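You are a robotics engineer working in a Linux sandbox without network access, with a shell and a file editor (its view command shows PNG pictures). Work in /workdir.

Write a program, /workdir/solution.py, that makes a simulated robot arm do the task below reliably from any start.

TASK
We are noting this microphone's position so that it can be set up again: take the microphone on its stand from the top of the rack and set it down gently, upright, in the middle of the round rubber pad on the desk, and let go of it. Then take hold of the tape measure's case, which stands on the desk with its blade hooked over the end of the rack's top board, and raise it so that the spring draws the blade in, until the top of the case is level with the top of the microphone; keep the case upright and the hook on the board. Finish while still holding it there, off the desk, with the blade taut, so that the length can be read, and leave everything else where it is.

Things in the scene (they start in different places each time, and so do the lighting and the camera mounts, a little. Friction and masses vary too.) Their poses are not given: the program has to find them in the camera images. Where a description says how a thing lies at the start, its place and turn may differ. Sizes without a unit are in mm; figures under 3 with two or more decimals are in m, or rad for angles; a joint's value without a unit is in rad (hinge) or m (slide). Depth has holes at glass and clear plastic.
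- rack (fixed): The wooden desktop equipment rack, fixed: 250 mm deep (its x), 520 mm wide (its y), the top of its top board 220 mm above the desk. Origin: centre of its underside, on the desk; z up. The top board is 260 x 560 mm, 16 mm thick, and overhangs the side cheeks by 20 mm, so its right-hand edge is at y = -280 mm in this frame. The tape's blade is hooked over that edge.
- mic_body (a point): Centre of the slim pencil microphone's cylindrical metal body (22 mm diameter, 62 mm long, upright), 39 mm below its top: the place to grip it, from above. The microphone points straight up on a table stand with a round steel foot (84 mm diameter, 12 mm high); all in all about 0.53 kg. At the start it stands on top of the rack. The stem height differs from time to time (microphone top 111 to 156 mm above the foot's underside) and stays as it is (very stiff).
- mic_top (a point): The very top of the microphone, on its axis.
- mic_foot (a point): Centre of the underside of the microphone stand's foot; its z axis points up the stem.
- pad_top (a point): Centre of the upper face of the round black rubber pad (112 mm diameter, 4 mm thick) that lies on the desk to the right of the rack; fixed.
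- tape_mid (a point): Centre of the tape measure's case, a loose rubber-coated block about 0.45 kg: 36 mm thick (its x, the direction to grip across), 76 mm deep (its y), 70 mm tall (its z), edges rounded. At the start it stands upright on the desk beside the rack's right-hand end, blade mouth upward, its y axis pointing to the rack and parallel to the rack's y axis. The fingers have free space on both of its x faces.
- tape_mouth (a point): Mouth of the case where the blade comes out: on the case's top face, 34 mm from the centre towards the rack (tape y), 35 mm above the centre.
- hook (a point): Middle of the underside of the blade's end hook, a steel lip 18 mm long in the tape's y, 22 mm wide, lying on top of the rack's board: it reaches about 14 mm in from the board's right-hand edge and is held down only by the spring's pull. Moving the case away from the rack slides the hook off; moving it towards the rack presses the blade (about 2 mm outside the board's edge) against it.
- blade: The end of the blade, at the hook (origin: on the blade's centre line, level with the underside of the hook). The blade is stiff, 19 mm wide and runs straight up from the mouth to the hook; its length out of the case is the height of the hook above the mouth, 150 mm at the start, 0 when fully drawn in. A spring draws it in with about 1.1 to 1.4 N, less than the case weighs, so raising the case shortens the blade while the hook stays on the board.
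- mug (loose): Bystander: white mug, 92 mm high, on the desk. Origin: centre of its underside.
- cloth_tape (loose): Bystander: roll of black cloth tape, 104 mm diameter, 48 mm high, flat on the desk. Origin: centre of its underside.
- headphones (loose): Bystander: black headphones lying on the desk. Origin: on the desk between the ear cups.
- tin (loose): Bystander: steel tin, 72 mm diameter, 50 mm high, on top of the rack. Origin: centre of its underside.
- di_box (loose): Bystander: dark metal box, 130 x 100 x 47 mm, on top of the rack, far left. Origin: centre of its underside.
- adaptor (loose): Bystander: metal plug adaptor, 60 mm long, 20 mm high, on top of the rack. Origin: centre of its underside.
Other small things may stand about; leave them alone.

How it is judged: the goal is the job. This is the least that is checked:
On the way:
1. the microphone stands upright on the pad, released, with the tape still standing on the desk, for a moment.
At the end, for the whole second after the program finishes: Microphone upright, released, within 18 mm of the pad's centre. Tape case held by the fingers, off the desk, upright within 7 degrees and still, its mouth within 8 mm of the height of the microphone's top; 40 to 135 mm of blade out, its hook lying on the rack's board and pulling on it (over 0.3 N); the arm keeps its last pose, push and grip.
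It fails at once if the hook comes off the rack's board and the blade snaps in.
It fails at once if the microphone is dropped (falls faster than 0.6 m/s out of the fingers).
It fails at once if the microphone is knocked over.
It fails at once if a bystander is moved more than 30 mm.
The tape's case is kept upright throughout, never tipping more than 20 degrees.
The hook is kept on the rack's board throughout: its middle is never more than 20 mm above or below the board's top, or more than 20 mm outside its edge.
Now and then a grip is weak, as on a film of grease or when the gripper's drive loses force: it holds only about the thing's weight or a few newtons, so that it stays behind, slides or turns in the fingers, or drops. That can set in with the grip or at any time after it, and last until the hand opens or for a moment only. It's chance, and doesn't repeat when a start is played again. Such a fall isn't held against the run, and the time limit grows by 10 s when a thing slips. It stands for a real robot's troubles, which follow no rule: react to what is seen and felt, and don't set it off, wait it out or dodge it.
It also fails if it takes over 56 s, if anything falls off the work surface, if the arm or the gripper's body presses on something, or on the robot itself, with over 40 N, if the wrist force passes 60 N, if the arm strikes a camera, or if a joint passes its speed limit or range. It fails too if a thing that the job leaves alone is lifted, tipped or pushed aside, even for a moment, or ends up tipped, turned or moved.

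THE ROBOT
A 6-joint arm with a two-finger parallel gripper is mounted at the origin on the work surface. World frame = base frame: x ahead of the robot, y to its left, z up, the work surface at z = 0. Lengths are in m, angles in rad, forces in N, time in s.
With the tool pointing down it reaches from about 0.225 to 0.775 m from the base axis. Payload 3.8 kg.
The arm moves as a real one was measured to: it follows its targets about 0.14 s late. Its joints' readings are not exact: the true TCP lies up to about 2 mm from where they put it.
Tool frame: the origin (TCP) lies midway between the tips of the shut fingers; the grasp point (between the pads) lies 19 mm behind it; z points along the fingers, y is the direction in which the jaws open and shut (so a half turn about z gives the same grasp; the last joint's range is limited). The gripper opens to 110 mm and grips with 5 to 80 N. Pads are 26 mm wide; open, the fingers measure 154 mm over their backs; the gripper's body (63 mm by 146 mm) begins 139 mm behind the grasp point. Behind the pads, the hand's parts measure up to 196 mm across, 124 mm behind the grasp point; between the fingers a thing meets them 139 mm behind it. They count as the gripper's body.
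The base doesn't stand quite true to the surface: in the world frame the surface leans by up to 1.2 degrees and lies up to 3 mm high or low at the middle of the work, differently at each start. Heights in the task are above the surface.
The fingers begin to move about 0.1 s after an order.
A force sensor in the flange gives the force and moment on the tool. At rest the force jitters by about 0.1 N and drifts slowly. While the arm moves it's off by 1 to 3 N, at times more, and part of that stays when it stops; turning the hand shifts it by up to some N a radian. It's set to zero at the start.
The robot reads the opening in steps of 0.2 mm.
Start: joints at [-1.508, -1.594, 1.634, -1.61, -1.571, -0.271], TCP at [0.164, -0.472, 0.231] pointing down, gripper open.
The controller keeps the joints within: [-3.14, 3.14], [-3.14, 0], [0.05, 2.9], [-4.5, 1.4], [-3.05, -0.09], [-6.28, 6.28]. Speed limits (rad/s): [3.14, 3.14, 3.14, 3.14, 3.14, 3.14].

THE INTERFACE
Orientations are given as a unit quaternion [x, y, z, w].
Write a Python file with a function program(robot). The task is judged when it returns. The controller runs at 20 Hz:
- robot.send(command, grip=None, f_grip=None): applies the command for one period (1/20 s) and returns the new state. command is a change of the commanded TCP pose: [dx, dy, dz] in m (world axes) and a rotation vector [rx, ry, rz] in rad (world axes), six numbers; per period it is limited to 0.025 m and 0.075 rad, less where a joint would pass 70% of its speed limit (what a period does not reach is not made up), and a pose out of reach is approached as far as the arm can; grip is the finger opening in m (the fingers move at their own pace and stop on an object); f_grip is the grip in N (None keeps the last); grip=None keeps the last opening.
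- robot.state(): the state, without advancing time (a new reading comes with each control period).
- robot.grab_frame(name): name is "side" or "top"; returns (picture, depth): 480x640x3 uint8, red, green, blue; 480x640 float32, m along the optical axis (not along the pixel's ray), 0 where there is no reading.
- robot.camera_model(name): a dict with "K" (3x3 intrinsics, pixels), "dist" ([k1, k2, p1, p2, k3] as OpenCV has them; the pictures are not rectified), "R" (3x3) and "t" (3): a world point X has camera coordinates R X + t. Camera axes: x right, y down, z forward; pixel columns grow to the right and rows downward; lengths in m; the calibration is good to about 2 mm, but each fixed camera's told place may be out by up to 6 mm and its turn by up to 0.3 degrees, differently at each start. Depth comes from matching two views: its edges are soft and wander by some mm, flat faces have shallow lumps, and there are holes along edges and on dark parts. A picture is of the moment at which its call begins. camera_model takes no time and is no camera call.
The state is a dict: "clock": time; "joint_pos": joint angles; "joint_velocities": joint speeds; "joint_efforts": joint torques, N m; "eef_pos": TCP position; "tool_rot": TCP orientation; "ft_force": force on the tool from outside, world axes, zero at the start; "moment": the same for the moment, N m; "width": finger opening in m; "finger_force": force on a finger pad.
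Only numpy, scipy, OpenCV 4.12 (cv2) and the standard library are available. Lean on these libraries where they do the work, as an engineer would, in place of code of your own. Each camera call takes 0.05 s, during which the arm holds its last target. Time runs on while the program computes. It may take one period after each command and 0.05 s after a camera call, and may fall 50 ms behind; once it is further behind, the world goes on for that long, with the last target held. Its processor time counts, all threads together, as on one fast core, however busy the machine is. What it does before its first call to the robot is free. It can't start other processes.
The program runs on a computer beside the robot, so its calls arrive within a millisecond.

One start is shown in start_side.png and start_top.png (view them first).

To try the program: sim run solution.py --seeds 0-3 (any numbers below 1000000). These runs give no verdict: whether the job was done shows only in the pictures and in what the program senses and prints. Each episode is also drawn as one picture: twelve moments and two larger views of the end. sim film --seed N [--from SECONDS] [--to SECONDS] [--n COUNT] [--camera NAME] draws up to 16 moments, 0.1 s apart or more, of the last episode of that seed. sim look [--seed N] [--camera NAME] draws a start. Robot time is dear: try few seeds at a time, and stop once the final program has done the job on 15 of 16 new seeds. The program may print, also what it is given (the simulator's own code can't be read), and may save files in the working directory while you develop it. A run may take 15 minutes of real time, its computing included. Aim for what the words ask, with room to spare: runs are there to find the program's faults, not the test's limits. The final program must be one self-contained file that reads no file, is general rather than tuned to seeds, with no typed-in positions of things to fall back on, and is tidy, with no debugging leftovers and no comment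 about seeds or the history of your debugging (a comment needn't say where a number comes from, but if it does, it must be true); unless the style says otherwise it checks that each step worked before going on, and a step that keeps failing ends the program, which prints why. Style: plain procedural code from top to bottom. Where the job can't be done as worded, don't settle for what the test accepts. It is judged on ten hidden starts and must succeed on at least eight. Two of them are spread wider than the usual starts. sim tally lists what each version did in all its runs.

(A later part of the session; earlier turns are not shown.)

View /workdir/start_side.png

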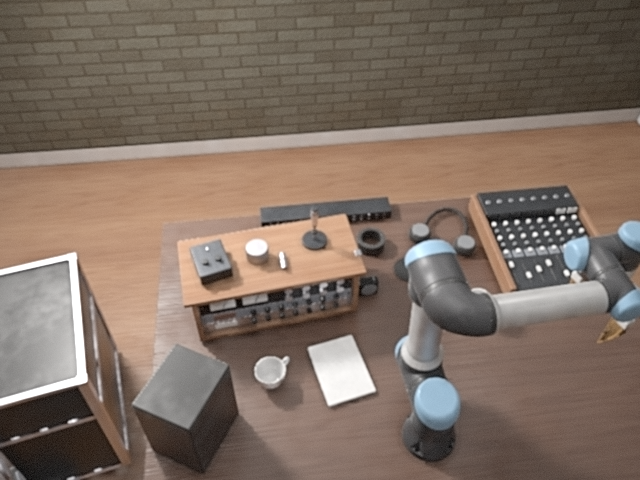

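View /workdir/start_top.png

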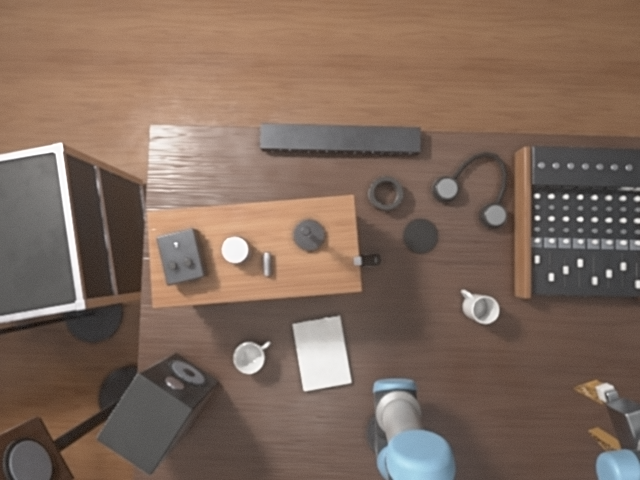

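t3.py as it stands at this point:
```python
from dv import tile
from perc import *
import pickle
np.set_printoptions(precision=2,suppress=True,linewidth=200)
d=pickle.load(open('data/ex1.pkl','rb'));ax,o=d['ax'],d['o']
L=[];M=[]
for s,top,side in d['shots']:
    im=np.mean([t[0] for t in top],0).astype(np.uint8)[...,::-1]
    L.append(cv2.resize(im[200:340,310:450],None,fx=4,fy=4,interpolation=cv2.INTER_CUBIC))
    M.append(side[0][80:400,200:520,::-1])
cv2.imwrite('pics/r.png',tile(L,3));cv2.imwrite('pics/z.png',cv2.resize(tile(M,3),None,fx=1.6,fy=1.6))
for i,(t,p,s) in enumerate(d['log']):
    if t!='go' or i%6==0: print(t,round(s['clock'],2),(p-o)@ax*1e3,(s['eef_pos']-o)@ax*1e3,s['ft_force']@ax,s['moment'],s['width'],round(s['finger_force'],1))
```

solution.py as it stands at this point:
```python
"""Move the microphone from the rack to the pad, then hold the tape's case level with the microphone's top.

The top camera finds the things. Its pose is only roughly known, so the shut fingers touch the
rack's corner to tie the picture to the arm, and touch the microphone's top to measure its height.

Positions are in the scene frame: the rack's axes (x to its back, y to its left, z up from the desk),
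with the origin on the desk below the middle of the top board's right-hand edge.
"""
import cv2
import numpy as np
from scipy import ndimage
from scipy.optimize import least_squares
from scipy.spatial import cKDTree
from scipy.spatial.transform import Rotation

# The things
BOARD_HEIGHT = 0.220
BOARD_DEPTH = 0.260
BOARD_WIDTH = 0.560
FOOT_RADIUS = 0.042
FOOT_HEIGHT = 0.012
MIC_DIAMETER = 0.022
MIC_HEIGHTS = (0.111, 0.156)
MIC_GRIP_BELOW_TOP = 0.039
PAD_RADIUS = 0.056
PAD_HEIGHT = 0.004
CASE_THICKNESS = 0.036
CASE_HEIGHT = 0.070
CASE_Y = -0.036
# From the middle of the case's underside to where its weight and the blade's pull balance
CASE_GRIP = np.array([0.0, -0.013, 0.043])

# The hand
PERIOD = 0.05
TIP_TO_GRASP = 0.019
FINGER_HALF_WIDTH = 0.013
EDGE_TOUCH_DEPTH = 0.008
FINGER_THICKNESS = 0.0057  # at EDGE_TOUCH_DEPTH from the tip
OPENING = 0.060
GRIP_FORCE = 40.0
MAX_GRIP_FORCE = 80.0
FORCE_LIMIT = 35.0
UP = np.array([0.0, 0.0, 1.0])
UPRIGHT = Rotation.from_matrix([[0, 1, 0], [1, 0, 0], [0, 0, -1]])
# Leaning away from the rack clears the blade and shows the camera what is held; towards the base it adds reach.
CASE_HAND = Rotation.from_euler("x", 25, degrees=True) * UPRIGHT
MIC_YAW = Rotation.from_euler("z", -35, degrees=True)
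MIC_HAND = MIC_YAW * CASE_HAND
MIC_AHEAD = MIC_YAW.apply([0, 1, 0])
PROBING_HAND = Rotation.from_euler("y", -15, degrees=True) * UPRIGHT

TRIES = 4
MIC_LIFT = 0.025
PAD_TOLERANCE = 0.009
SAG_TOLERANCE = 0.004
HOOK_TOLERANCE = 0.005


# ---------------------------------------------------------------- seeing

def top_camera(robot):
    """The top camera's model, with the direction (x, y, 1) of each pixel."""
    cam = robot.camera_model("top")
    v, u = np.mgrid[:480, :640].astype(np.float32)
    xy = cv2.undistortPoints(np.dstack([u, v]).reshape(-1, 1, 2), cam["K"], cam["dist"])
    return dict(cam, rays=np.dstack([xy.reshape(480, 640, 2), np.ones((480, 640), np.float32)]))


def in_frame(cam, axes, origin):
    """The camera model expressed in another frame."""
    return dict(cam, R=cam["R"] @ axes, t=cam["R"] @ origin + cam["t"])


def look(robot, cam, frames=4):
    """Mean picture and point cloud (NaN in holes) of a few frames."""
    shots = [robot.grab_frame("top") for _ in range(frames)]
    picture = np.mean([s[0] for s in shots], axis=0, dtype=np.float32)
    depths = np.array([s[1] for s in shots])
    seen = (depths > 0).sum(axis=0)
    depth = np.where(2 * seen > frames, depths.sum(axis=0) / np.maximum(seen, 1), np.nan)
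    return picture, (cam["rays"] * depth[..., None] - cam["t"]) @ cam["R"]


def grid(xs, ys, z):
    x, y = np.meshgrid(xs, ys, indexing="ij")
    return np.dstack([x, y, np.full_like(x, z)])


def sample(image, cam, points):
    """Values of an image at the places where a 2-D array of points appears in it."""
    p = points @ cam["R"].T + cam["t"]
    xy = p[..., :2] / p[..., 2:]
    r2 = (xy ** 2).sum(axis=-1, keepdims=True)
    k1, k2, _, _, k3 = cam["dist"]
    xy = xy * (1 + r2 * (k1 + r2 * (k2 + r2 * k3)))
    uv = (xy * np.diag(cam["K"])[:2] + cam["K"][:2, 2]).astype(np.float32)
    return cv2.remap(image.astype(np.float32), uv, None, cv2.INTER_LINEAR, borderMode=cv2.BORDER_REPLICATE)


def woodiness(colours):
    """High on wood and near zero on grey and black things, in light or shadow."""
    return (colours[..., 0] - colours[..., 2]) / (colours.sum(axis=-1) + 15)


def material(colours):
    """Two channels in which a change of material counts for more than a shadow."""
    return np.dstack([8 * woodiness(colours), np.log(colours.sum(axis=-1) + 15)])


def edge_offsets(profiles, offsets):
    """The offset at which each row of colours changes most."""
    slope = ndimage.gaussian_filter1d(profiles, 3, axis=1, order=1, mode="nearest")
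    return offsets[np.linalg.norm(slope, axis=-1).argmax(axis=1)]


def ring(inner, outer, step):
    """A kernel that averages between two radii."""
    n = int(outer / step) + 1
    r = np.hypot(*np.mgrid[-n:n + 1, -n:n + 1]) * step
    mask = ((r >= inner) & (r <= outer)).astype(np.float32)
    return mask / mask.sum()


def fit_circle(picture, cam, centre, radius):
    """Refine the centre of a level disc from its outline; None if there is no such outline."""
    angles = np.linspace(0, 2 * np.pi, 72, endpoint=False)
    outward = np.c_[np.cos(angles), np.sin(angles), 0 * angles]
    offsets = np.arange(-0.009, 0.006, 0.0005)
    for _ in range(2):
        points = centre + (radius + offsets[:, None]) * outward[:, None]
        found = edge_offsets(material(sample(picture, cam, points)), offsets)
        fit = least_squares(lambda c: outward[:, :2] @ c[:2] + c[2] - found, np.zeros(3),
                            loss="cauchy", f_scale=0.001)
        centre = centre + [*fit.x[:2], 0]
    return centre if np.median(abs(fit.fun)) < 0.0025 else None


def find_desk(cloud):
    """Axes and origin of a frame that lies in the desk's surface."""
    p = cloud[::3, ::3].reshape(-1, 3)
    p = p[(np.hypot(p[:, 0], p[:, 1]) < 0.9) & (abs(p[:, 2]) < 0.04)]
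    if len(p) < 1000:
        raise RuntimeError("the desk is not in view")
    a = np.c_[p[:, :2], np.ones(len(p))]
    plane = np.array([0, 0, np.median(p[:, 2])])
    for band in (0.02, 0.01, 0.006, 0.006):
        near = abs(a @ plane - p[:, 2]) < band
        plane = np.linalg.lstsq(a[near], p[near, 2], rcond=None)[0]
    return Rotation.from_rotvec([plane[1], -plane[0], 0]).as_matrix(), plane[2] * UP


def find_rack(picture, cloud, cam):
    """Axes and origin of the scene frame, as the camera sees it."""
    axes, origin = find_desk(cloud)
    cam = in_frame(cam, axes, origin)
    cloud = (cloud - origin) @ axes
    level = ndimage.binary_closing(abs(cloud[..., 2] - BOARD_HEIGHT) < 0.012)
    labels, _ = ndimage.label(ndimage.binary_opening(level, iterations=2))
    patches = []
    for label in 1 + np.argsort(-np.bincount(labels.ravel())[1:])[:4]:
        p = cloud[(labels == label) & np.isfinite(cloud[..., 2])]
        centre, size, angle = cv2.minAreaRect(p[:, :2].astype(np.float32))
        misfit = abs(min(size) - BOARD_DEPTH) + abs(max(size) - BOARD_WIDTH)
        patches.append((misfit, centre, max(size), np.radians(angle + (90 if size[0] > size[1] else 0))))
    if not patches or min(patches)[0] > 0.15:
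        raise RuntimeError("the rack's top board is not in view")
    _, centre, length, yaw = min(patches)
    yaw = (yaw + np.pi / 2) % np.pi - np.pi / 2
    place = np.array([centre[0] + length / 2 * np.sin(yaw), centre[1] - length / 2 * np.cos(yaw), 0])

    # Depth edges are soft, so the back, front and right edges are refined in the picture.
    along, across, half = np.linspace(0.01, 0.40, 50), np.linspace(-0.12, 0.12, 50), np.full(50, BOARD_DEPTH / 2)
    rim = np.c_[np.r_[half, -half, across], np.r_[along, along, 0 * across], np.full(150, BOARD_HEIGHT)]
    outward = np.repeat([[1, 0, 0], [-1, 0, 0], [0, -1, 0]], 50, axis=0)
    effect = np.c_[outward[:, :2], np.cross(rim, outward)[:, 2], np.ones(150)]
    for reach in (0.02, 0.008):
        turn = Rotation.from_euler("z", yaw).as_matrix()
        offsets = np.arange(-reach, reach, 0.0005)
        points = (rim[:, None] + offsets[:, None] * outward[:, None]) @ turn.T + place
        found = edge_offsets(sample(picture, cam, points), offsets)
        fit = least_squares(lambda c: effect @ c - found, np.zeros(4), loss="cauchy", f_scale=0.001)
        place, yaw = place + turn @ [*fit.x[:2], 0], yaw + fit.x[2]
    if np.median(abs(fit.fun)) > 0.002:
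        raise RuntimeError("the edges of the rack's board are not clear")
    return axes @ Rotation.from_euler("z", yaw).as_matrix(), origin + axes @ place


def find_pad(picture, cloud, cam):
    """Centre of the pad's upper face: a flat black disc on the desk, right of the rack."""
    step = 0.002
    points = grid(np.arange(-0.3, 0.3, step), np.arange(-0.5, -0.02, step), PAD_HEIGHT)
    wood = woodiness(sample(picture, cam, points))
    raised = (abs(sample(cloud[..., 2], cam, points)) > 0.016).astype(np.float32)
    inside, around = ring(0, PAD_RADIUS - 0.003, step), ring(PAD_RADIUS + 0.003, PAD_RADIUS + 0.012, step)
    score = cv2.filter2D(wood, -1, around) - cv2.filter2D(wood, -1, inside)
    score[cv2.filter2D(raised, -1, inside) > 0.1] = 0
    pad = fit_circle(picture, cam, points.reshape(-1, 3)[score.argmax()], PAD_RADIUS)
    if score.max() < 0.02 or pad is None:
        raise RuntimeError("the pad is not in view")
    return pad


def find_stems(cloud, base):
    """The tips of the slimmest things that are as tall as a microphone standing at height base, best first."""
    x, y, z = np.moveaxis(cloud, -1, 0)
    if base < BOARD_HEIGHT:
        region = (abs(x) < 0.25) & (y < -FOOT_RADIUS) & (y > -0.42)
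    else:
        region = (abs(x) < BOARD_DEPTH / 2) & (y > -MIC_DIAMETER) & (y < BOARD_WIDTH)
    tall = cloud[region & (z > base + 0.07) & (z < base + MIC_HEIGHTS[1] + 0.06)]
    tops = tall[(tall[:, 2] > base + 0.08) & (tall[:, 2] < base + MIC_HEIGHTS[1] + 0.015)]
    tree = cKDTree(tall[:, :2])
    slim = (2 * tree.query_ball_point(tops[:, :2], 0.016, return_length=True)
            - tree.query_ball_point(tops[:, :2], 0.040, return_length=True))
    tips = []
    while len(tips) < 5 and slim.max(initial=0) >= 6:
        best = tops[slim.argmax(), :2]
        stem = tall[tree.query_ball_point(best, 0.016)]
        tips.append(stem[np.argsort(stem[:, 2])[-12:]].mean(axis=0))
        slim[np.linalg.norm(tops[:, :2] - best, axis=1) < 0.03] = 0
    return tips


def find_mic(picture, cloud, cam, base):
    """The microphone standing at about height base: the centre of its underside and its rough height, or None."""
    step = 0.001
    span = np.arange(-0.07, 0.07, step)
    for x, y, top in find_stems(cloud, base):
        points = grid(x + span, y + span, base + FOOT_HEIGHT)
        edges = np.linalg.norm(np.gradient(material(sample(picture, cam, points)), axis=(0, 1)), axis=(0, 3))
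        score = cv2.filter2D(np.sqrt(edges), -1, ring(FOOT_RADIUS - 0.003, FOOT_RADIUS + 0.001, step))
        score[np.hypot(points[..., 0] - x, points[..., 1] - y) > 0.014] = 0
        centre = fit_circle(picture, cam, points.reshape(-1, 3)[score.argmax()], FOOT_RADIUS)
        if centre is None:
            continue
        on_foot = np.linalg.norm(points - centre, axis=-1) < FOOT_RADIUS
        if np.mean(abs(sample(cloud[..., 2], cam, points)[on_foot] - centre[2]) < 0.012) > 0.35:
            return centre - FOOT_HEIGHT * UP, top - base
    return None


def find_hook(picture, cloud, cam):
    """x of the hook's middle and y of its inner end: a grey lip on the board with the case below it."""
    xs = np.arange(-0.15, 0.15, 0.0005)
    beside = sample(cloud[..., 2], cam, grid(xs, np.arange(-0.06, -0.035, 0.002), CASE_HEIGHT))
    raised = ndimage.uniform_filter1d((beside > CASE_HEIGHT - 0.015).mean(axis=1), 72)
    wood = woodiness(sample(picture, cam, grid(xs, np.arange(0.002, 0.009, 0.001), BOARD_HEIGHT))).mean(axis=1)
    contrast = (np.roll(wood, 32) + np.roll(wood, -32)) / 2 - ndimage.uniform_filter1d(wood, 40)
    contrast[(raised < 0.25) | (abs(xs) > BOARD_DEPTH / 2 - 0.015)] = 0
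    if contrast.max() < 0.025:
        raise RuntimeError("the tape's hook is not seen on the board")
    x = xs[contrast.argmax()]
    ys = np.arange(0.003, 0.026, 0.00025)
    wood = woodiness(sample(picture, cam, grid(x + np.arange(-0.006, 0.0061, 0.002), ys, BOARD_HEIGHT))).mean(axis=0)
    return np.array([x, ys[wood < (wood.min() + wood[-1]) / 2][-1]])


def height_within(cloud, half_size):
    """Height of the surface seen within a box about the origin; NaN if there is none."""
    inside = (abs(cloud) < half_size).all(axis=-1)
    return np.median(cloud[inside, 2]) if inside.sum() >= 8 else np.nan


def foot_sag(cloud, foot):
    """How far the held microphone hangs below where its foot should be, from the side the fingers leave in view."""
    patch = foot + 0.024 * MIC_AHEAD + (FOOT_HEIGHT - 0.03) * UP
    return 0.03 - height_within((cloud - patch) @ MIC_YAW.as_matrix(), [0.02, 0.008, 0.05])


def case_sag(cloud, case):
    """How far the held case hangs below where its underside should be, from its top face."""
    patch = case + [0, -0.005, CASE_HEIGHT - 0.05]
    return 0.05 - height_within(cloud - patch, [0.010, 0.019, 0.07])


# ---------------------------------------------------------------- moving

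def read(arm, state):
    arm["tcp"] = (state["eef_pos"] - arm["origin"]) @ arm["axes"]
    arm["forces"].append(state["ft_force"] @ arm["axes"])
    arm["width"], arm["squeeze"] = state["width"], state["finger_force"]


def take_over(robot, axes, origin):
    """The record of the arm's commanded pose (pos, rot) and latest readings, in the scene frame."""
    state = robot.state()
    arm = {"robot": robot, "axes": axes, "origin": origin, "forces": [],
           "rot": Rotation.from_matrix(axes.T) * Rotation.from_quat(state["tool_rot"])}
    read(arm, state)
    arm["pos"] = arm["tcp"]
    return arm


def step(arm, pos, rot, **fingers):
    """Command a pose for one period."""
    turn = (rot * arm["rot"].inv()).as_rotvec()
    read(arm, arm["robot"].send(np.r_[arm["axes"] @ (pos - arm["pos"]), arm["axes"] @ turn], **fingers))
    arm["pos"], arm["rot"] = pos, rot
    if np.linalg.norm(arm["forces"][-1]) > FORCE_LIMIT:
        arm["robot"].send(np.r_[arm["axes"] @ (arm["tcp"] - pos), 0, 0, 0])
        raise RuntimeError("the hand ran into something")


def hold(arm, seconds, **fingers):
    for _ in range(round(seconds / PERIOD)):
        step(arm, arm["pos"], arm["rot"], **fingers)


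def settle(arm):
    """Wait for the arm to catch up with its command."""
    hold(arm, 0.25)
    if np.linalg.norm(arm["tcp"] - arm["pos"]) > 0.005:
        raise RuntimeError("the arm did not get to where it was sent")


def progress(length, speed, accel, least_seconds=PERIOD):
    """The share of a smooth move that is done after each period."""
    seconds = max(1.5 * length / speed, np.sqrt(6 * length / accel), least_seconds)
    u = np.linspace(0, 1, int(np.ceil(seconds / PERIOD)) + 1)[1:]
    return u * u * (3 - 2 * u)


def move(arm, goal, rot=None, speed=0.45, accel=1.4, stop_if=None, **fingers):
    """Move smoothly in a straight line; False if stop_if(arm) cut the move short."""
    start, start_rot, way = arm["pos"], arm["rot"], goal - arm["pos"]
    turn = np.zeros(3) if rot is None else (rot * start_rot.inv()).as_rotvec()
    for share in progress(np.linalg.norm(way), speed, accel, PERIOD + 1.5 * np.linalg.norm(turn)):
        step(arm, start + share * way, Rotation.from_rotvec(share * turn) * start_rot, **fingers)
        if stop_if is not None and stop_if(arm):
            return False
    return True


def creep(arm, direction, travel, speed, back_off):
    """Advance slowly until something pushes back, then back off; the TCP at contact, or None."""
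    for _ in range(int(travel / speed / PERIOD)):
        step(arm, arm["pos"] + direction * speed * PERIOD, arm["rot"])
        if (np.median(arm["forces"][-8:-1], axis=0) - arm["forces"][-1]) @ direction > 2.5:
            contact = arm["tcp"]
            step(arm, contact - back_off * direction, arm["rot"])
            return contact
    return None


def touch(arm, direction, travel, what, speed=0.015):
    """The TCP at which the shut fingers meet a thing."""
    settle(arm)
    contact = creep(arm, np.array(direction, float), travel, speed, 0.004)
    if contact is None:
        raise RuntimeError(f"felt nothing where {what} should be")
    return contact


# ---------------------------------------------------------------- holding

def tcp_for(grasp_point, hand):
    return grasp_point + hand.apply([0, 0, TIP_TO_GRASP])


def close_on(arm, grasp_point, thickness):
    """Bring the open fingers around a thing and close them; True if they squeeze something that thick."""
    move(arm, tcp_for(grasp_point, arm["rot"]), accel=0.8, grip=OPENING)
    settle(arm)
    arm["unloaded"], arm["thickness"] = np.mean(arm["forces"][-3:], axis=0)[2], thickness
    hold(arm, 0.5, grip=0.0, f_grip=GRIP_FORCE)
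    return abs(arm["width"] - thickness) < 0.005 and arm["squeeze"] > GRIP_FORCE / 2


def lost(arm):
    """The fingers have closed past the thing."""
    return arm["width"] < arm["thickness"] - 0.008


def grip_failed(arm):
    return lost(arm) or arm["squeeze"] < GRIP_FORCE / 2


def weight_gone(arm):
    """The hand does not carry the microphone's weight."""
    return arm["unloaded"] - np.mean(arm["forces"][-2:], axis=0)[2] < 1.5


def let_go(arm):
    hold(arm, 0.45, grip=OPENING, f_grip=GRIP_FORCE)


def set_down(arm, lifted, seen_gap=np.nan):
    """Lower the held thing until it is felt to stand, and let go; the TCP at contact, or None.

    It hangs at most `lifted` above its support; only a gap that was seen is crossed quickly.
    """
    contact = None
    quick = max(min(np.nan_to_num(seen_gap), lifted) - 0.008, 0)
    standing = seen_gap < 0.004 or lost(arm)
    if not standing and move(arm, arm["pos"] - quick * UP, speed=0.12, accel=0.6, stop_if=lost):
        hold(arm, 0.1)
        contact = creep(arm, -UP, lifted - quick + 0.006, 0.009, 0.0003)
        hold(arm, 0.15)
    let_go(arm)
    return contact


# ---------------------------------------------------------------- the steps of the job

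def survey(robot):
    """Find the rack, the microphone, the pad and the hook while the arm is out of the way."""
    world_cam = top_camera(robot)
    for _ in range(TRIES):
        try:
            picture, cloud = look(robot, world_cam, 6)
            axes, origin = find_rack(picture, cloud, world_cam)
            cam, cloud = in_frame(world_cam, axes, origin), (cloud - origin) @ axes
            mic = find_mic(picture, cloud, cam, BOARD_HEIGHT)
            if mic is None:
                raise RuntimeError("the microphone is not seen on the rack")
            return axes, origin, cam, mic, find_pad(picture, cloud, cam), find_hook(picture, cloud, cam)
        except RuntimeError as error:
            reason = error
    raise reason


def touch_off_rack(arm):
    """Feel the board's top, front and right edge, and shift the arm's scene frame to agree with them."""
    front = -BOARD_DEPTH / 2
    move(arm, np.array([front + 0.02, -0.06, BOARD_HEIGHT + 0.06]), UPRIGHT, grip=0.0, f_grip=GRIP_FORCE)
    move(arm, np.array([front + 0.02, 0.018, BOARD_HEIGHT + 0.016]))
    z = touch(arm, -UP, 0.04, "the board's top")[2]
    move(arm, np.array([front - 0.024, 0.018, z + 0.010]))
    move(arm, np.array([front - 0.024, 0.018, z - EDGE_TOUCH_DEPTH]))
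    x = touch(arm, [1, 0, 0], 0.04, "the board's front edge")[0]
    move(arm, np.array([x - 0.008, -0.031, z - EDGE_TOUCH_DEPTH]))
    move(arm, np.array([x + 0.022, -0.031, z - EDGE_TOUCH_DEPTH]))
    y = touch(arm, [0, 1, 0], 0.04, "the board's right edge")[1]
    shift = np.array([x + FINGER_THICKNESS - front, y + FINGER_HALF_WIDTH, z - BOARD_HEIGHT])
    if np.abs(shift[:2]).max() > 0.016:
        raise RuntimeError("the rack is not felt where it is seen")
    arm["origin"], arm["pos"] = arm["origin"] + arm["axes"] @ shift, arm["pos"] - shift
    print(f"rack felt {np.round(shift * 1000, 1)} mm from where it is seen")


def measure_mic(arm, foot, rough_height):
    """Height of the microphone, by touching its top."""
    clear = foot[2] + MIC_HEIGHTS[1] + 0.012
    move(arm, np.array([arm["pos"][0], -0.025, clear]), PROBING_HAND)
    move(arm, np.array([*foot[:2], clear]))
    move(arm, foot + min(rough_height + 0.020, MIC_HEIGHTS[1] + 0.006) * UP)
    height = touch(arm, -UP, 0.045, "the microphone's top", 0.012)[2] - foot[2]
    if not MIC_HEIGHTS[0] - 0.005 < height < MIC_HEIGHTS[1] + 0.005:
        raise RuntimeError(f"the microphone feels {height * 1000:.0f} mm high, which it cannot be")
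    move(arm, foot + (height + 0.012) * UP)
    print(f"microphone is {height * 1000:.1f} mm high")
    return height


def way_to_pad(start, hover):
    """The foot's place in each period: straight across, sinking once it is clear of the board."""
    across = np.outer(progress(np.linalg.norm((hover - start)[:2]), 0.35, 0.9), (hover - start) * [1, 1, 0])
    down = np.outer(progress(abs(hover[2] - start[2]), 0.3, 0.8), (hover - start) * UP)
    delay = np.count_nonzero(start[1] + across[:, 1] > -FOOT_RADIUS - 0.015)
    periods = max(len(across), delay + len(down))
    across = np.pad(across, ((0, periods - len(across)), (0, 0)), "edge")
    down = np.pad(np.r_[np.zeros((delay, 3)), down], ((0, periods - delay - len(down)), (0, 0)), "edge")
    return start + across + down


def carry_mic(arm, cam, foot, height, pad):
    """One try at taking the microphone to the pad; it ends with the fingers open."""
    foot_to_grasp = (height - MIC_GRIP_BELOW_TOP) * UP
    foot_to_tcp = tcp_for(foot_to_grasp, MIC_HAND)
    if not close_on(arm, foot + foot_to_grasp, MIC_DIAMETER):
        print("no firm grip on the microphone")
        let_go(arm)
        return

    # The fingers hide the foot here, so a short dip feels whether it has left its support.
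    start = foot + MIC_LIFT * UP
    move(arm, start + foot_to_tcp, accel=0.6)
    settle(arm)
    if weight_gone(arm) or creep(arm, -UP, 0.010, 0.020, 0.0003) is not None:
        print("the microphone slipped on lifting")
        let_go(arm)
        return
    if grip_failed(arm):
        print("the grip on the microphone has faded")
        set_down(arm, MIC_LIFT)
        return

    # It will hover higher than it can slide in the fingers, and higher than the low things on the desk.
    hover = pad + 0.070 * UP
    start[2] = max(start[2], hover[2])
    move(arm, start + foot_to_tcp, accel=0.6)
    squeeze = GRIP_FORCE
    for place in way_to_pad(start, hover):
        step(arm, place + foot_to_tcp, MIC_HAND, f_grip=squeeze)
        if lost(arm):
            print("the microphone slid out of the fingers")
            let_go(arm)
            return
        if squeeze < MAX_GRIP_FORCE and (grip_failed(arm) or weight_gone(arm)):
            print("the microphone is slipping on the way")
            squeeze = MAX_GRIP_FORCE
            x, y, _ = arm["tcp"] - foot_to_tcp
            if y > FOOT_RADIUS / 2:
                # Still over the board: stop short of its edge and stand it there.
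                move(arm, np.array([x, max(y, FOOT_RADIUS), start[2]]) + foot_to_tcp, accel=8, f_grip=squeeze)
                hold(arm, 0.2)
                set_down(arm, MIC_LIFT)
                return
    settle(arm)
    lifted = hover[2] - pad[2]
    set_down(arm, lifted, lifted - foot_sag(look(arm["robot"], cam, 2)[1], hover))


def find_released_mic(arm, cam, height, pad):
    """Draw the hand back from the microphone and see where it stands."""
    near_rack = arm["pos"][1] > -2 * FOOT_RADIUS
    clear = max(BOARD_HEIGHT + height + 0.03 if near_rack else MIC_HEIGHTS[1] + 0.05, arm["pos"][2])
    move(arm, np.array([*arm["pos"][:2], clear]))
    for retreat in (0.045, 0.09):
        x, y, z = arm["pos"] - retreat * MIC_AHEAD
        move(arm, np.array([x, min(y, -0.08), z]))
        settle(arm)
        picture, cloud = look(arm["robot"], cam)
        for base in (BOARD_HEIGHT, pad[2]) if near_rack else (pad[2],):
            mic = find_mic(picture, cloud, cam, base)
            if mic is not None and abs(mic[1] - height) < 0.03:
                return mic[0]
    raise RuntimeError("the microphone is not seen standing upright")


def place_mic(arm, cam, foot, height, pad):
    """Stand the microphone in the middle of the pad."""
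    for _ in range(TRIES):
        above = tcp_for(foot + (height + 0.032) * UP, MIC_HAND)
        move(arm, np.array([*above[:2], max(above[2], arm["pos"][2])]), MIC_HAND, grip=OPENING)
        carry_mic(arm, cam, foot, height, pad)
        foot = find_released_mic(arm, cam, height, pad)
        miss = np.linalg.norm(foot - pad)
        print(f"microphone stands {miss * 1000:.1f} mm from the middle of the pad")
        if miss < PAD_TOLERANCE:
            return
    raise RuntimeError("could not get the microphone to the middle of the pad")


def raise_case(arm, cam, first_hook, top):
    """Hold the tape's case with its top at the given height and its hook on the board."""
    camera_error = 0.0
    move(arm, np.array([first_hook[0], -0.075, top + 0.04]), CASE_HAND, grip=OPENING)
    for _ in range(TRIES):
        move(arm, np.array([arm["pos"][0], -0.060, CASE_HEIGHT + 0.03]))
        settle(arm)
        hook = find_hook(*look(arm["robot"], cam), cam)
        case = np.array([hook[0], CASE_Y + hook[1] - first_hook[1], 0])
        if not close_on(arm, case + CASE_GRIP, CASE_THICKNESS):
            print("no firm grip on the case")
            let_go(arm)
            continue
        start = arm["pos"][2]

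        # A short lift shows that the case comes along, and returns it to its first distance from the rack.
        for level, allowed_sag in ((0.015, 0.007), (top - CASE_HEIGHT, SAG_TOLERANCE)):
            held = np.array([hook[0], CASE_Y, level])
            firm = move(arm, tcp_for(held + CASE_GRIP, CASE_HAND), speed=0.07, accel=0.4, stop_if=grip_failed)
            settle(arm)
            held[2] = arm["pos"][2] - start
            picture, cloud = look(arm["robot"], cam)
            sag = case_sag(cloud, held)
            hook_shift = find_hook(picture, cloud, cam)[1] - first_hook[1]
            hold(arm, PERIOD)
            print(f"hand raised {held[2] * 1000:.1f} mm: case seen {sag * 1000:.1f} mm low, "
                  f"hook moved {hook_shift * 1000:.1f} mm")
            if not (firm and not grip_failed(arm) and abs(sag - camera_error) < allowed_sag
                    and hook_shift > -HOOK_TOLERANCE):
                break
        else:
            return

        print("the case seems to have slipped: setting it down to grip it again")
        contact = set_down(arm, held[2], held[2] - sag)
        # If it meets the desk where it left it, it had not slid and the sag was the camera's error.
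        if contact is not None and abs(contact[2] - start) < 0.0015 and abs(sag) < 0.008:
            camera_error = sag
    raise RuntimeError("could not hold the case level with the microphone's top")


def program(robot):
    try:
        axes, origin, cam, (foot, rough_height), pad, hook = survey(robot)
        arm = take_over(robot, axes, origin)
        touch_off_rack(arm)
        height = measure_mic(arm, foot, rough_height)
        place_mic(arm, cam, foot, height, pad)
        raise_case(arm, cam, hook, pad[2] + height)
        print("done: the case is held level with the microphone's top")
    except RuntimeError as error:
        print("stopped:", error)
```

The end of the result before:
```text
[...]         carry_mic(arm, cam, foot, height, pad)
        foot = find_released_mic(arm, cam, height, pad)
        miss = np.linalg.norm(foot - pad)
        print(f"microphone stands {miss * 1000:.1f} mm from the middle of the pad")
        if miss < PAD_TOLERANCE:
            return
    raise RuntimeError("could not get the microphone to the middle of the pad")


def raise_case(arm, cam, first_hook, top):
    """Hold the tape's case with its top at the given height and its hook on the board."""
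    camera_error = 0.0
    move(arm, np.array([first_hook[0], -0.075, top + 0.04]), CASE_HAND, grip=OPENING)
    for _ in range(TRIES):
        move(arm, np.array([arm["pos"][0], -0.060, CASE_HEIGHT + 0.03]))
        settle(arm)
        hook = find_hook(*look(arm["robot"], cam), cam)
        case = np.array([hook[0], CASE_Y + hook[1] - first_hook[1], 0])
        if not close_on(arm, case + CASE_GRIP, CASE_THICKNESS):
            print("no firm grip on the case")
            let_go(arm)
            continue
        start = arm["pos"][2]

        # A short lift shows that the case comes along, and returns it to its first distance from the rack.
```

```bash
cd /workdir; python3 - <<'E'
s=open('solution.py').read()
a='''near_rack = arm["pos"][1] > -2 * FOOT_RADIUS'''
assert a in s
s=s.replace(a,a+''' or arm["pos"][2] > BOARD_HEIGHT''')
open('solution.py','w').write(s)
E
sim run solution.py --seeds 100-107
```

```text
seed 100: ran (32.65 s, 0.2 s of it while the program computed)
  peaks (forces smoothed over 0.04 s; joint_speed as a share of its limit): {'wrist_N': 11.84, 'joint_speed': 0.48}
  printed:
    rack felt [ 2.1  8.  -1.3] mm from where it is seen
    microphone is 135.7 mm high
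    microphone stands 1.5 mm from the middle of the pad
    hand raised 15.0 mm: case seen 2.8 mm low, hook moved 0.0 mm
    hand raised 69.7 mm: case seen 2.6 mm low, hook moved 0.0 mm
    done: the case is held level with the microphone's top
seed 101: ran (40.65 s, 0.25 s of it while the program computed)
  peaks (forces smoothed over 0.04 s; joint_speed as a share of its limit): {'wrist_N': 15.46, 'joint_speed': 0.45}
  printed:
    rack felt [ 0.5  1.3 -2.2] mm from where it is seen
    microphone is 136.7 mm high
    microphone stands 4.0 mm from the middle of the pad
    hand raised 15.0 mm: case seen 2.8 mm low, hook moved 0.0 mm
    hand raised 70.7 mm: case seen 4.2 mm low, hook moved 0.0 mm
    the case seems to have slipped: setting it down to grip it again
    hand raised 15.0 mm: case seen 4.2 mm low, hook moved 0.0 mm
    hand raised 70.7 mm: case seen 3.5 mm low, hook moved 0.0 mm
    done: the case is held level with the microphone's top
seed 102: ran (31.58 s, 0.23 s of it while the program computed)
  peaks (forces smoothed over 0.04 s; joint_speed as a share of its limit): {'wrist_N': 9.32, 'joint_speed': 0.45}
  printed:
    rack felt [-5.7 -3.2 -2.2] mm from where it is seen
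    microphone is 154.8 mm high
    microphone stands 3.7 mm from the middle of the pad
    hand raised 15.0 mm: case seen 2.2 mm low, hook moved 0.3 mm
    hand raised 88.8 mm: case seen 1.4 mm low, hook moved 0.0 mm
    done: the case is held level with the microphone's top
seed 103: ran (31.33 s, 0.23 s of it while the program computed)
  peaks (forces smoothed over 0.04 s; joint_speed as a share of its limit): {'wrist_N': 13.2, 'joint_speed': 0.48}
  printed:
    rack felt [-0.4 -6.8  6.7] mm from where it is seen
    microphone is 129.2 mm high
    microphone stands 3.9 mm from the middle of the pad
    hand raised 15.0 mm: case seen 3.2 mm low, hook moved 0.0 mm
    hand raised 63.2 mm: case seen 2.2 mm low, hook moved 0.0 mm
    done: the case is held level with the microphone's top
seed 104: ran (32.1 s)
  peaks (forces smoothed over 0.04 s; joint_speed as a share of its limit): {'wrist_N': 7.87, 'joint_speed': 0.45}
  printed:
    rack felt [ 6.4 -2.2  0. ] mm from where it is seen
    microphone is 133.2 mm high
    microphone stands 3.7 mm from the middle of the pad
    hand raised 15.0 mm: case seen 1.4 mm low, hook moved 0.3 mm
    hand raised 67.2 mm: case seen 2.4 mm low, hook moved 0.3 mm
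    done: the case is held level with the microphone's top
seed 105: ran (31.8 s, 0.2 s of it while the program computed)
  peaks (forces smoothed over 0.04 s; joint_speed as a share of its limit): {'wrist_N': 10.64, 'joint_speed': 0.44}
  printed:
    rack felt [-4.8 -8.2 -3. ] mm from where it is seen
    microphone is 133.3 mm high
    microphone stands 4.9 mm from the middle of the pad
    hand raised 15.0 mm: case seen -0.0 mm low, hook moved 0.3 mm
    hand raised 67.3 mm: case seen 0.8 mm low, hook moved 0.0 mm
    done: the case is held level with the microphone's top
seed 106: ran (31.7 s, 0.15 s of it while the program computed)
  peaks (forces smoothed over 0.04 s; joint_speed as a share of its limit): {'wrist_N': 12.16, 'joint_speed': 0.46}
  printed:
    rack felt [ 0.7  3.7 10.6] mm from where it is seen
    microphone is 142.1 mm high
    microphone stands 1.6 mm from the middle of the pad
    hand raised 15.0 mm: case seen -2.3 mm low, hook moved 0.0 mm
    hand raised 76.1 mm: case seen -0.7 mm low, hook moved 0.0 mm
    done: the case is held level with the microphone's top
seed 107: ran (32.22 s, 0.17 s of it while the program computed)
  peaks (forces smoothed over 0.04 s; joint_speed as a share of its limit): {'wrist_N': 11.87, 'joint_speed': 0.44}
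  printed:
    rack felt [2.8 5.9 0.9] mm from where it is seen
    microphone is 155.5 mm high
    microphone stands 1.5 mm from the middle of the pad
    hand raised 15.0 mm: case seen 3.6 mm low, hook moved 0.3 mm
    hand raised 89.5 mm: case seen 3.5 mm low, hook moved 0.8 mm
    done: the case is held level with the microphone's top
seed 100 drawn, picture: /workdir/pics/film_45_100.png
seed 101 drawn, picture: /workdir/pics/film_45_101.png
seed 102 drawn, picture: /workdir/pics/film_45_102.png
seed 103 drawn, picture: /workdir/pics/film_45_103.png
seed 104 drawn, picture: /workdir/pics/film_45_104.png
seed 105 drawn, picture: /workdir/pics/film_45_105.png
seed 106 drawn, picture: /workdir/pics/film_45_106.png
seed 107 drawn, picture: /workdir/pics/film_45_107.png
8 run
```

```bash
cd /workdir; python3 - <<'E'
s=open('solution.py').read()
def rep(a,b):
    global s
    assert s.count(a)==1,(a,s.count(a)); s=s.replace(a,b)
rep('''        hook = find_hook(*look(arm["robot"], cam), cam)
        case = np.array([hook[0], CASE_Y + hook[1] - first_hook[1], 0])
''','''        picture, cloud = look(arm["robot"], cam)
        hook = find_hook(picture, cloud, cam)
        case = np.array([hook[0], CASE_Y + hook[1] - first_hook[1], 0])
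        sag_at_rest = np.nan_to_num(case_sag(cloud, case))
        if abs(sag_at_rest) > 0.012:
            raise RuntimeError("the case is not seen standing on the desk")
''')
rep("sag = case_sag(cloud, held)\n","sag = case_sag(cloud, held) - sag_at_rest\n")
open('solution.py','w').write(s)
E
sim run solution.py --seeds 200-207 | grep -v drawn
```

```text
seed 200: ran (31.73 s, 0.08 s of it while the program computed)
  peaks (forces smoothed over 0.04 s; joint_speed as a share of its limit): {'wrist_N': 15.63, 'joint_speed': 0.49}
  printed:
    rack felt [3.5 5.5 6.9] mm from where it is seen
    microphone is 116.5 mm high
    microphone stands 1.5 mm from the middle of the pad
    hand raised 15.0 mm: case seen 0.2 mm low, hook moved 0.0 mm
    hand raised 50.5 mm: case seen 1.1 mm low, hook moved 0.0 mm
    done: the case is held level with the microphone's top
seed 201: ran (31.25 s, 0.1 s of it while the program computed)
  peaks (forces smoothed over 0.04 s; joint_speed as a share of its limit): {'wrist_N': 12.12, 'joint_speed': 0.48}
  printed:
    rack felt [ 0.4 -3.9  0.2] mm from where it is seen
    microphone is 122.5 mm high
    microphone stands 2.6 mm from the middle of the pad
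    hand raised 15.0 mm: case seen -1.1 mm low, hook moved 0.0 mm
    hand raised 56.5 mm: case seen -0.2 mm low, hook moved 0.0 mm
    done: the case is held level with the microphone's top
seed 202: ran (39.44 s, 0.09 s of it while the program computed)
  peaks (forces smoothed over 0.04 s; joint_speed as a share of its limit): {'wrist_N': 13.37, 'joint_speed': 0.42}
  printed:
    rack felt [-1.9  0.2 -3.7] mm from where it is seen
    microphone is 132.7 mm high
    microphone stands 2.8 mm from the middle of the pad
    hand raised 15.0 mm: case seen -1.2 mm low, hook moved 0.0 mm
    hand raised 66.7 mm: case seen 5.0 mm low, hook moved 0.0 mm
    the case seems to have slipped: setting it down to grip it again
    hand raised 15.0 mm: case seen -0.6 mm low, hook moved 0.0 mm
    hand raised 66.7 mm: case seen 1.6 mm low, hook moved 0.0 mm
    done: the case is held level with the microphone's top
seed 203: ran (31.49 s, 0.14 s of it while the program computed)
  peaks (forces smoothed over 0.04 s; joint_speed as a share of its limit): {'wrist_N': 12.22, 'joint_speed': 0.44}
  printed:
    rack felt [ 2.6 -7.7  1.8] mm from where it is seen
    microphone is 154.1 mm high
    microphone stands 2.4 mm from the middle of the pad
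    hand raised 15.0 mm: case seen 0.5 mm low, hook moved 0.0 mm
    hand raised 88.1 mm: case seen 0.3 mm low, hook moved -0.3 mm
    done: the case is held level with the microphone's top
seed 204: ran (31.07 s, 0.07 s of it while the program computed)
  peaks (forces smoothed over 0.04 s; joint_speed as a share of its limit): {'wrist_N': 8.63, 'joint_speed': 0.45}
  printed:
    rack felt [-3.9  1.6  2.3] mm from where it is seen
    microphone is 119.9 mm high
    microphone stands 0.9 mm from the middle of the pad
    hand raised 15.0 mm: case seen -1.8 mm low, hook moved 0.3 mm
    hand raised 53.9 mm: case seen -0.9 mm low, hook moved 0.5 mm
    done: the case is held level with the microphone's top
seed 205: ran (31.18 s, 0.08 s of it while the program computed)
  peaks (forces smoothed over 0.04 s; joint_speed as a share of its limit): {'wrist_N': 10.81, 'joint_speed': 0.39}
  printed:
    rack felt [-0.4 -3.  -0.6] mm from where it is seen
    microphone is 148.2 mm high
    microphone stands 2.4 mm from the middle of the pad
    hand raised 15.0 mm: case seen 0.0 mm low, hook moved 0.0 mm
    hand raised 82.2 mm: case seen 1.2 mm low, hook moved 0.0 mm
    done: the case is held level with the microphone's top
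seed 206: ran (31.57 s, 0.07 s of it while the program computed)
  peaks (forces smoothed over 0.04 s; joint_speed as a share of its limit): {'wrist_N': 8.84, 'joint_speed': 0.46}
  printed:
    rack felt [ 4.1 -0.3 -0.7] mm from where it is seen
    microphone is 121.5 mm high
    microphone stands 2.9 mm from the middle of the pad
    hand raised 15.0 mm: case seen -0.3 mm low, hook moved 0.0 mm
    hand raised 55.5 mm: case seen -1.1 mm low, hook moved 0.3 mm
    done: the case is held level with the microphone's top
seed 207: ran (32.17 s, 0.07 s of it while the program computed)
  peaks (forces smoothed over 0.04 s; joint_speed as a share of its limit): {'wrist_N': 14.18, 'joint_speed': 0.46}
  printed:
    rack felt [ 5.8 -1.5 -2.9] mm from where it is seen
    microphone is 126.5 mm high
    microphone stands 0.6 mm from the middle of the pad
    hand raised 15.0 mm: case seen -0.5 mm low, hook moved 0.0 mm
    hand raised 60.5 mm: case seen 1.2 mm low, hook moved 0.0 mm
    done: the case is held level with the microphone's top
8 run
```

```bash
cd /workdir; sim run solution.py --seeds 208-215 | tee last.txt; python3 - <<'E'
import cv2,glob,numpy as np,os
L=[]
for s in range(200,216):
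    f=max(glob.glob('pics/film_*_%d.png'%s),key=os.path.getmtime);im=cv2.imread(f)[675:,:600]
    c=cv2.resize(im[140:340,230:480],None,fx=1.6,fy=1.6,interpolation=cv2.INTER_CUBIC);cv2.putText(c,str(s),(5,20),0,.7,(0,255,255),2);L.append(c)
cv2.imwrite('pics/r.png',np.vstack([np.hstack(L[i:i+4]) for i in range(0,16,4)]))
E
```

View /workdir/pics/r.png

```text
seed 208: ran (32.28 s, 0.08 s of it while the program computed)
  peaks (forces smoothed over 0.04 s; joint_speed as a share of its limit): {'wrist_N': 9.29, 'joint_speed': 0.45}
  printed:
    rack felt [1. 0. 0.] mm from where it is seen
    microphone is 144.3 mm high
    microphone stands 2.2 mm from the middle of the pad
    hand raised 15.0 mm: case seen 0.2 mm low, hook moved -0.3 mm
    hand raised 78.3 mm: case seen -0.1 mm low, hook moved 0.3 mm
    done: the case is held level with the microphone's top
seed 209: ran (32.16 s, 0.11 s of it while the program computed)
  peaks (forces smoothed over 0.04 s; joint_speed as a share of its limit): {'wrist_N': 7.78, 'joint_speed': 0.44}
  printed:
    rack felt [-3.3  5.3 -2.2] mm from where it is seen
    microphone is 131.1 mm high
    microphone stands 2.3 mm from the middle of the pad
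    hand raised 15.0 mm: case seen -0.3 mm low, hook moved 0.3 mm
    hand raised 65.1 mm: case seen -0.2 mm low, hook moved 0.5 mm
    done: the case is held level with the microphone's top
seed 210: ran (32.45 s, 0.1 s of it while the program computed)
  peaks (forces smoothed over 0.04 s; joint_speed as a share of its limit): {'wrist_N': 10.89, 'joint_speed': 0.46}
  printed:
    rack felt [-0.2  8.9  0.9] mm from where it is seen
    microphone is 113.7 mm high
    microphone stands 2.4 mm from the middle of the pad
    hand raised 15.0 mm: case seen 0.5 mm low, hook moved 0.0 mm
    hand raised 47.7 mm: case seen 0.8 mm low, hook moved 0.0 mm
    done: the case is held level with the microphone's top
seed 211: ran (32.31 s, 0.11 s of it while the program computed)
  peaks (forces smoothed over 0.04 s; joint_speed as a share of its limit): {'wrist_N': 10.29, 'joint_speed': 0.45}
  printed:
    rack felt [ 4.3  4.3 -4.4] mm from where it is seen
    microphone is 117.4 mm high
    microphone stands 4.1 mm from the middle of the pad
    hand raised 15.0 mm: case seen 0.2 mm low, hook moved -0.3 mm
    hand raised 51.4 mm: case seen -0.9 mm low, hook moved -0.3 mm
    done: the case is held level with the microphone's top
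seed 212: ran (31.98 s, 0.08 s of it while the program computed)
  peaks (forces smoothed over 0.04 s; joint_speed as a share of its limit): {'wrist_N': 13.72, 'joint_speed': 0.45}
  printed:
    rack felt [ 1.2  1.6 -1.3] mm from where it is seen
    microphone is 147.5 mm high
    microphone stands 0.7 mm from the middle of the pad
    hand raised 15.0 mm: case seen 0.7 mm low, hook moved 0.0 mm
    hand raised 81.5 mm: case seen 0.7 mm low, hook moved 0.0 mm
    done: the case is held level with the microphone's top
seed 213: ran (31.97 s, 0.07 s of it while the program computed)
  peaks (forces smoothed over 0.04 s; joint_speed as a share of its limit): {'wrist_N': 9.23, 'joint_speed': 0.45}
  printed:
    rack felt [ 3.4 -3.   0.1] mm from where it is seen
    microphone is 155.3 mm high
    microphone stands 2.9 mm from the middle of the pad
    hand raised 15.0 mm: case seen 0.4 mm low, hook moved -0.3 mm
    hand raised 89.3 mm: case seen 1.7 mm low, hook moved -0.5 mm
    done: the case is held level with the microphone's top
seed 214: ran (32.77 s, 0.07 s of it while the program computed)
  peaks (forces smoothed over 0.04 s; joint_speed as a share of its limit): {'wrist_N': 7.42, 'joint_speed': 0.43}
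  printed:
    rack felt [ 3.5  1.5 -4.5] mm from where it is seen
    microphone is 142.5 mm high
    microphone stands 1.7 mm from the middle of the pad
    hand raised 15.0 mm: case seen -0.1 mm low, hook moved 0.0 mm
    hand raised 76.5 mm: case seen 0.8 mm low, hook moved 0.0 mm
    done: the case is held level with the microphone's top
seed 215: ran (31.85 s, 0.05 s of it while the program computed)
  peaks (forces smoothed over 0.04 s; joint_speed as a share of its limit): {'wrist_N': 10.3, 'joint_speed': 0.41}
  printed:
    rack felt [ 1.3 -4.6  2.3] mm from where it is seen
    microphone is 132.9 mm high
    microphone stands 2.3 mm from the middle of the pad
    hand raised 15.0 mm: case seen -0.4 mm low, hook moved -0.3 mm
    hand raised 66.9 mm: case seen 0.6 mm low, hook moved -0.3 mm
    done: the case is held level with the microphone's top
seed 208 drawn, picture: /workdir/pics/film_61_208.png
seed 209 drawn, picture: /workdir/pics/film_61_209.png
seed 210 drawn, picture: /workdir/pics/film_61_210.png
seed 211 drawn, picture: /workdir/pics/film_61_211.png
seed 212 drawn, picture: /workdir/pics/film_61_212.png
seed 213 drawn, picture: /workdir/pics/film_61_213.png
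seed 214 drawn, picture: /workdir/pics/film_61_214.png
seed 215 drawn, picture: /workdir/pics/film_61_215.png
8 run
```

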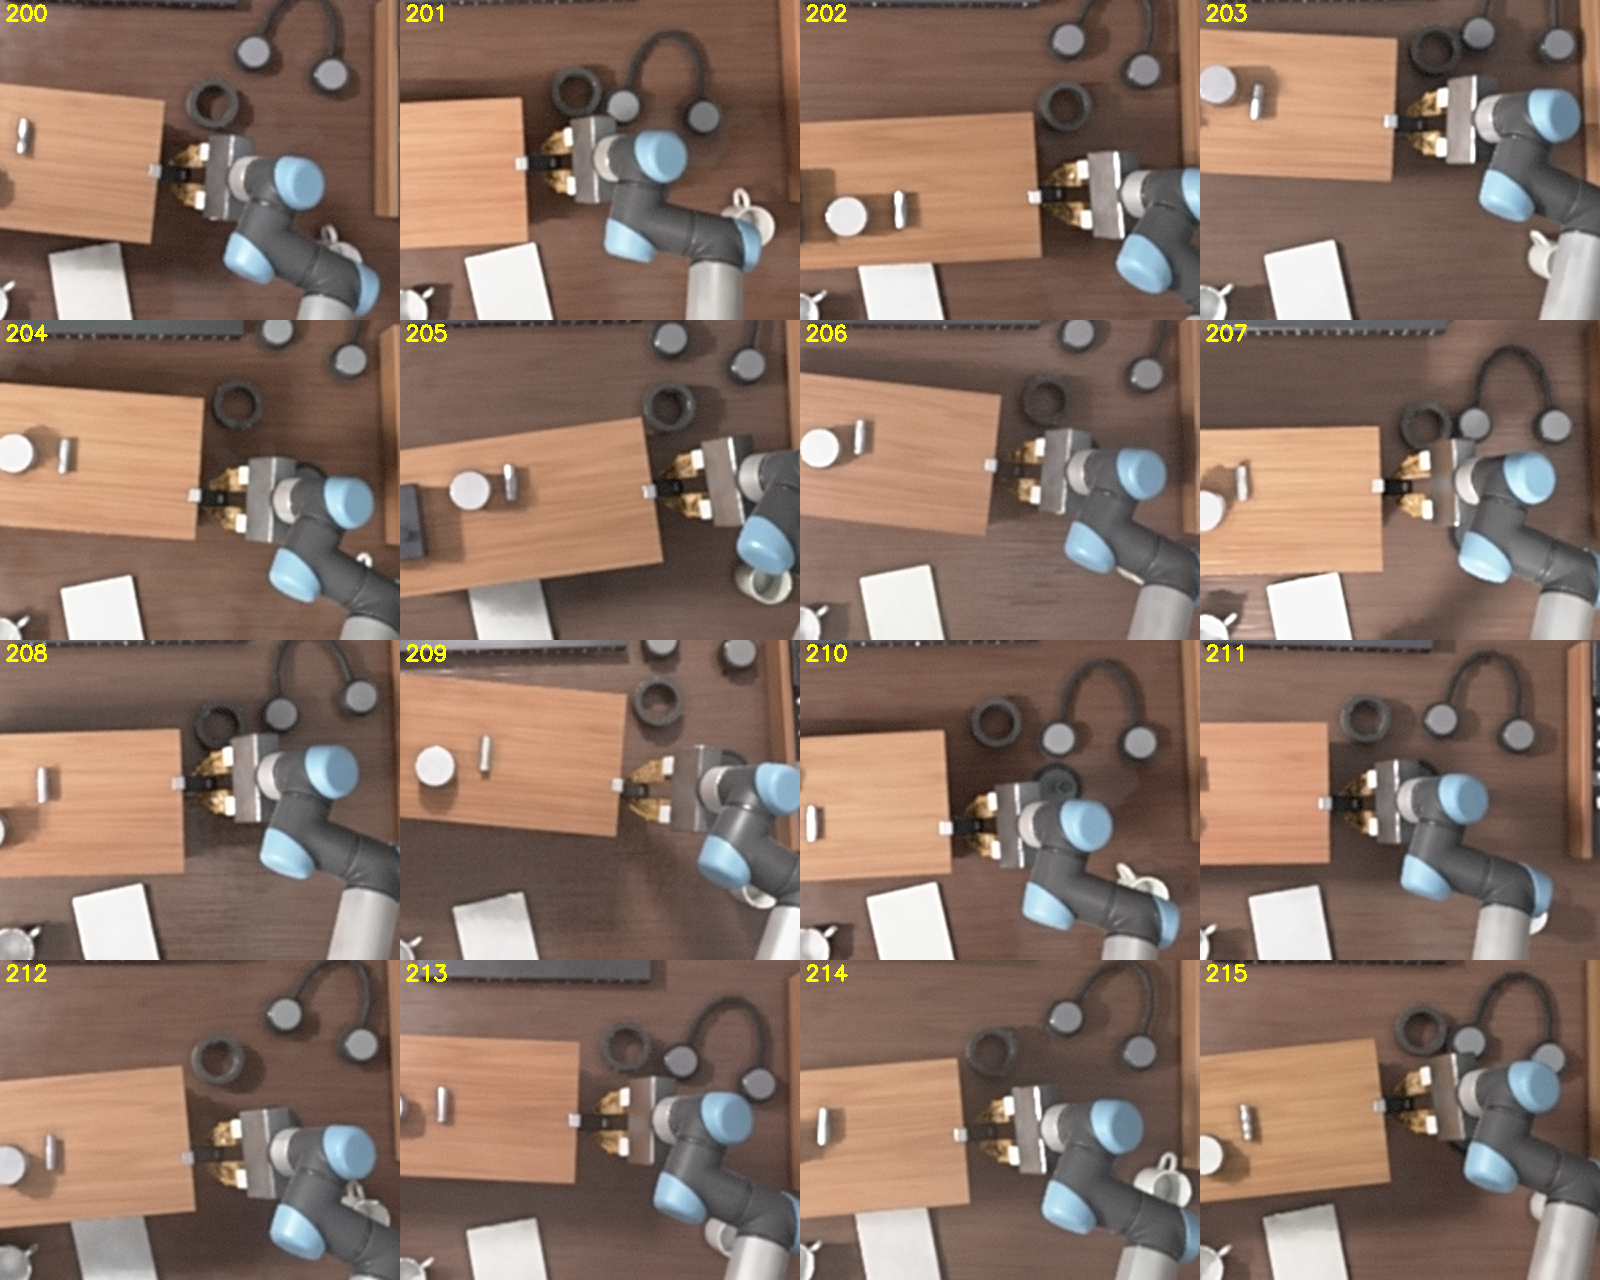

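```bash
cd /workdir; sim tally | tail -40; rm -rf data dev.py soldbg.py t?.py v1.py ex1.py perc.py grab.py dv.py kin.py wrap.py inj.py inj2.py last.txt __pycache__; ls; sed -n '/^def raise_case/,$p' solution.py
```

```text
version 1, grab.py: 1 runs, on seeds 0; peak wrist force 0 N, highest fall 0 mm, largest shift of a thing to be left alone 0 mm
version 2, grab.py: 11 runs, on seeds 1-11; peak wrist force 0 N, highest fall 0 mm, largest shift of a thing to be left alone 0 mm
version 3, ex1.py: 1 runs, on seeds 0; peak wrist force 24 N, highest fall 0 mm, largest shift of a thing to be left alone 0 mm
version 4, dev.py: 4 runs, on seeds 0-3; peak wrist force 18 N, highest fall 0 mm, largest shift of a thing to be left alone 0 mm
version 5, dev.py: 8 runs, on seeds 4-11; peak wrist force 13 N, highest fall 0 mm, largest shift of a thing to be left alone 0 mm
version 6, dev.py: 5 runs, on seeds 0-4; peak wrist force 12 N, highest fall 176 mm, largest shift of a thing to be left alone 0 mm
version 7, dev.py: 4 runs, on seeds 0-3; peak wrist force 74 N, highest fall 101 mm, largest shift of a thing to be left alone 0 mm
version 8, dev.py: 3 runs, on seeds 0-2; peak wrist force 14 N, highest fall 40 mm, largest shift of a thing to be left alone 0 mm
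version 9, solution.py: 8 runs, on seeds 100-107; peak wrist force 16 N, highest fall 0 mm, largest shift of a thing to be left alone 0 mm
version 10, solution.py as it stands: 16 runs, on seeds 200-215; peak wrist force 16 N, highest fall 0 mm, largest shift of a thing to be left alone 0 mm
pics
solution.py
start_side.png
start_top.png
def raise_case(arm, cam, first_hook, top):
    """Hold the tape's case with its top at the given height and its hook on the board."""
    camera_error = 0.0
    move(arm, np.array([first_hook[0], -0.075, top + 0.04]), CASE_HAND, grip=OPENING)
    for _ in range(TRIES):
        move(arm, np.array([arm["pos"][0], -0.060, CASE_HEIGHT + 0.03]))
        settle(arm)
        picture, cloud = look(arm["robot"], cam)
        hook = find_hook(picture, cloud, cam)
        case = np.array([hook[0], CASE_Y + hook[1] - first_hook[1], 0])
        sag_at_rest = np.nan_to_num(case_sag(cloud, case))
        if abs(sag_at_rest) > 0.012:
            raise RuntimeError("the case is not seen standing on the desk")
        if not close_on(arm, case + CASE_GRIP, CASE_THICKNESS):
            print("no firm grip on the case")
            let_go(arm)
            continue
        start = arm["pos"][2]

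        # A short lift shows that the case comes along, and returns it to its first distance from the rack.
        for level, allowed_sag in ((0.015, 0.007), (top - CASE_HEIGHT, SAG_TOLERANCE)):
            held = np.array([hook[0], CASE_Y, level])
            firm = move(arm, tcp_for(held + CASE_GRIP, CASE_HAND), speed=0.07, accel=0.4, stop_if=grip_failed)
            settle(arm)
            held[2] = arm["pos"][2] - start
            picture, cloud = look(arm["robot"], cam)
            sag = case_sag(cloud, held) - sag_at_rest
            hook_shift = find_hook(picture, cloud, cam)[1] - first_hook[1]
            hold(arm, PERIOD)
            print(f"hand raised {held[2] * 1000:.1f} mm: case seen {sag * 1000:.1f} mm low, "
                  f"hook moved {hook_shift * 1000:.1f} mm")
            if not (firm and not grip_failed(arm) and abs(sag - camera_error) < allowed_sag
                    and hook_shift > -HOOK_TOLERANCE):
                break
        else:
            return

        print("the case seems to have slipped: setting it down to grip it again")
        contact = set_down(arm, held[2], held[2] - sag)
        # If it meets the desk where it left it, it had not slid and the sag was the camera's error.
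        if contact is not None and abs(contact[2] - start) < 0.0015 and abs(sag) < 0.008:
            camera_error = sag
    raise RuntimeError("could not hold the case level with the microphone's top")


def program(robot):
    try:
        axes, origin, cam, (foot, rough_height), pad, hook = survey(robot)
        arm = take_over(robot, axes, origin)
        touch_off_rack(arm)
        height = measure_mic(arm, foot, rough_height)
        place_mic(arm, cam, foot, height, pad)
        raise_case(arm, cam, hook, pad[2] + height)
        print("done: the case is held level with the microphone's top")
    except RuntimeError as error:
        print("stopped:", error)
```

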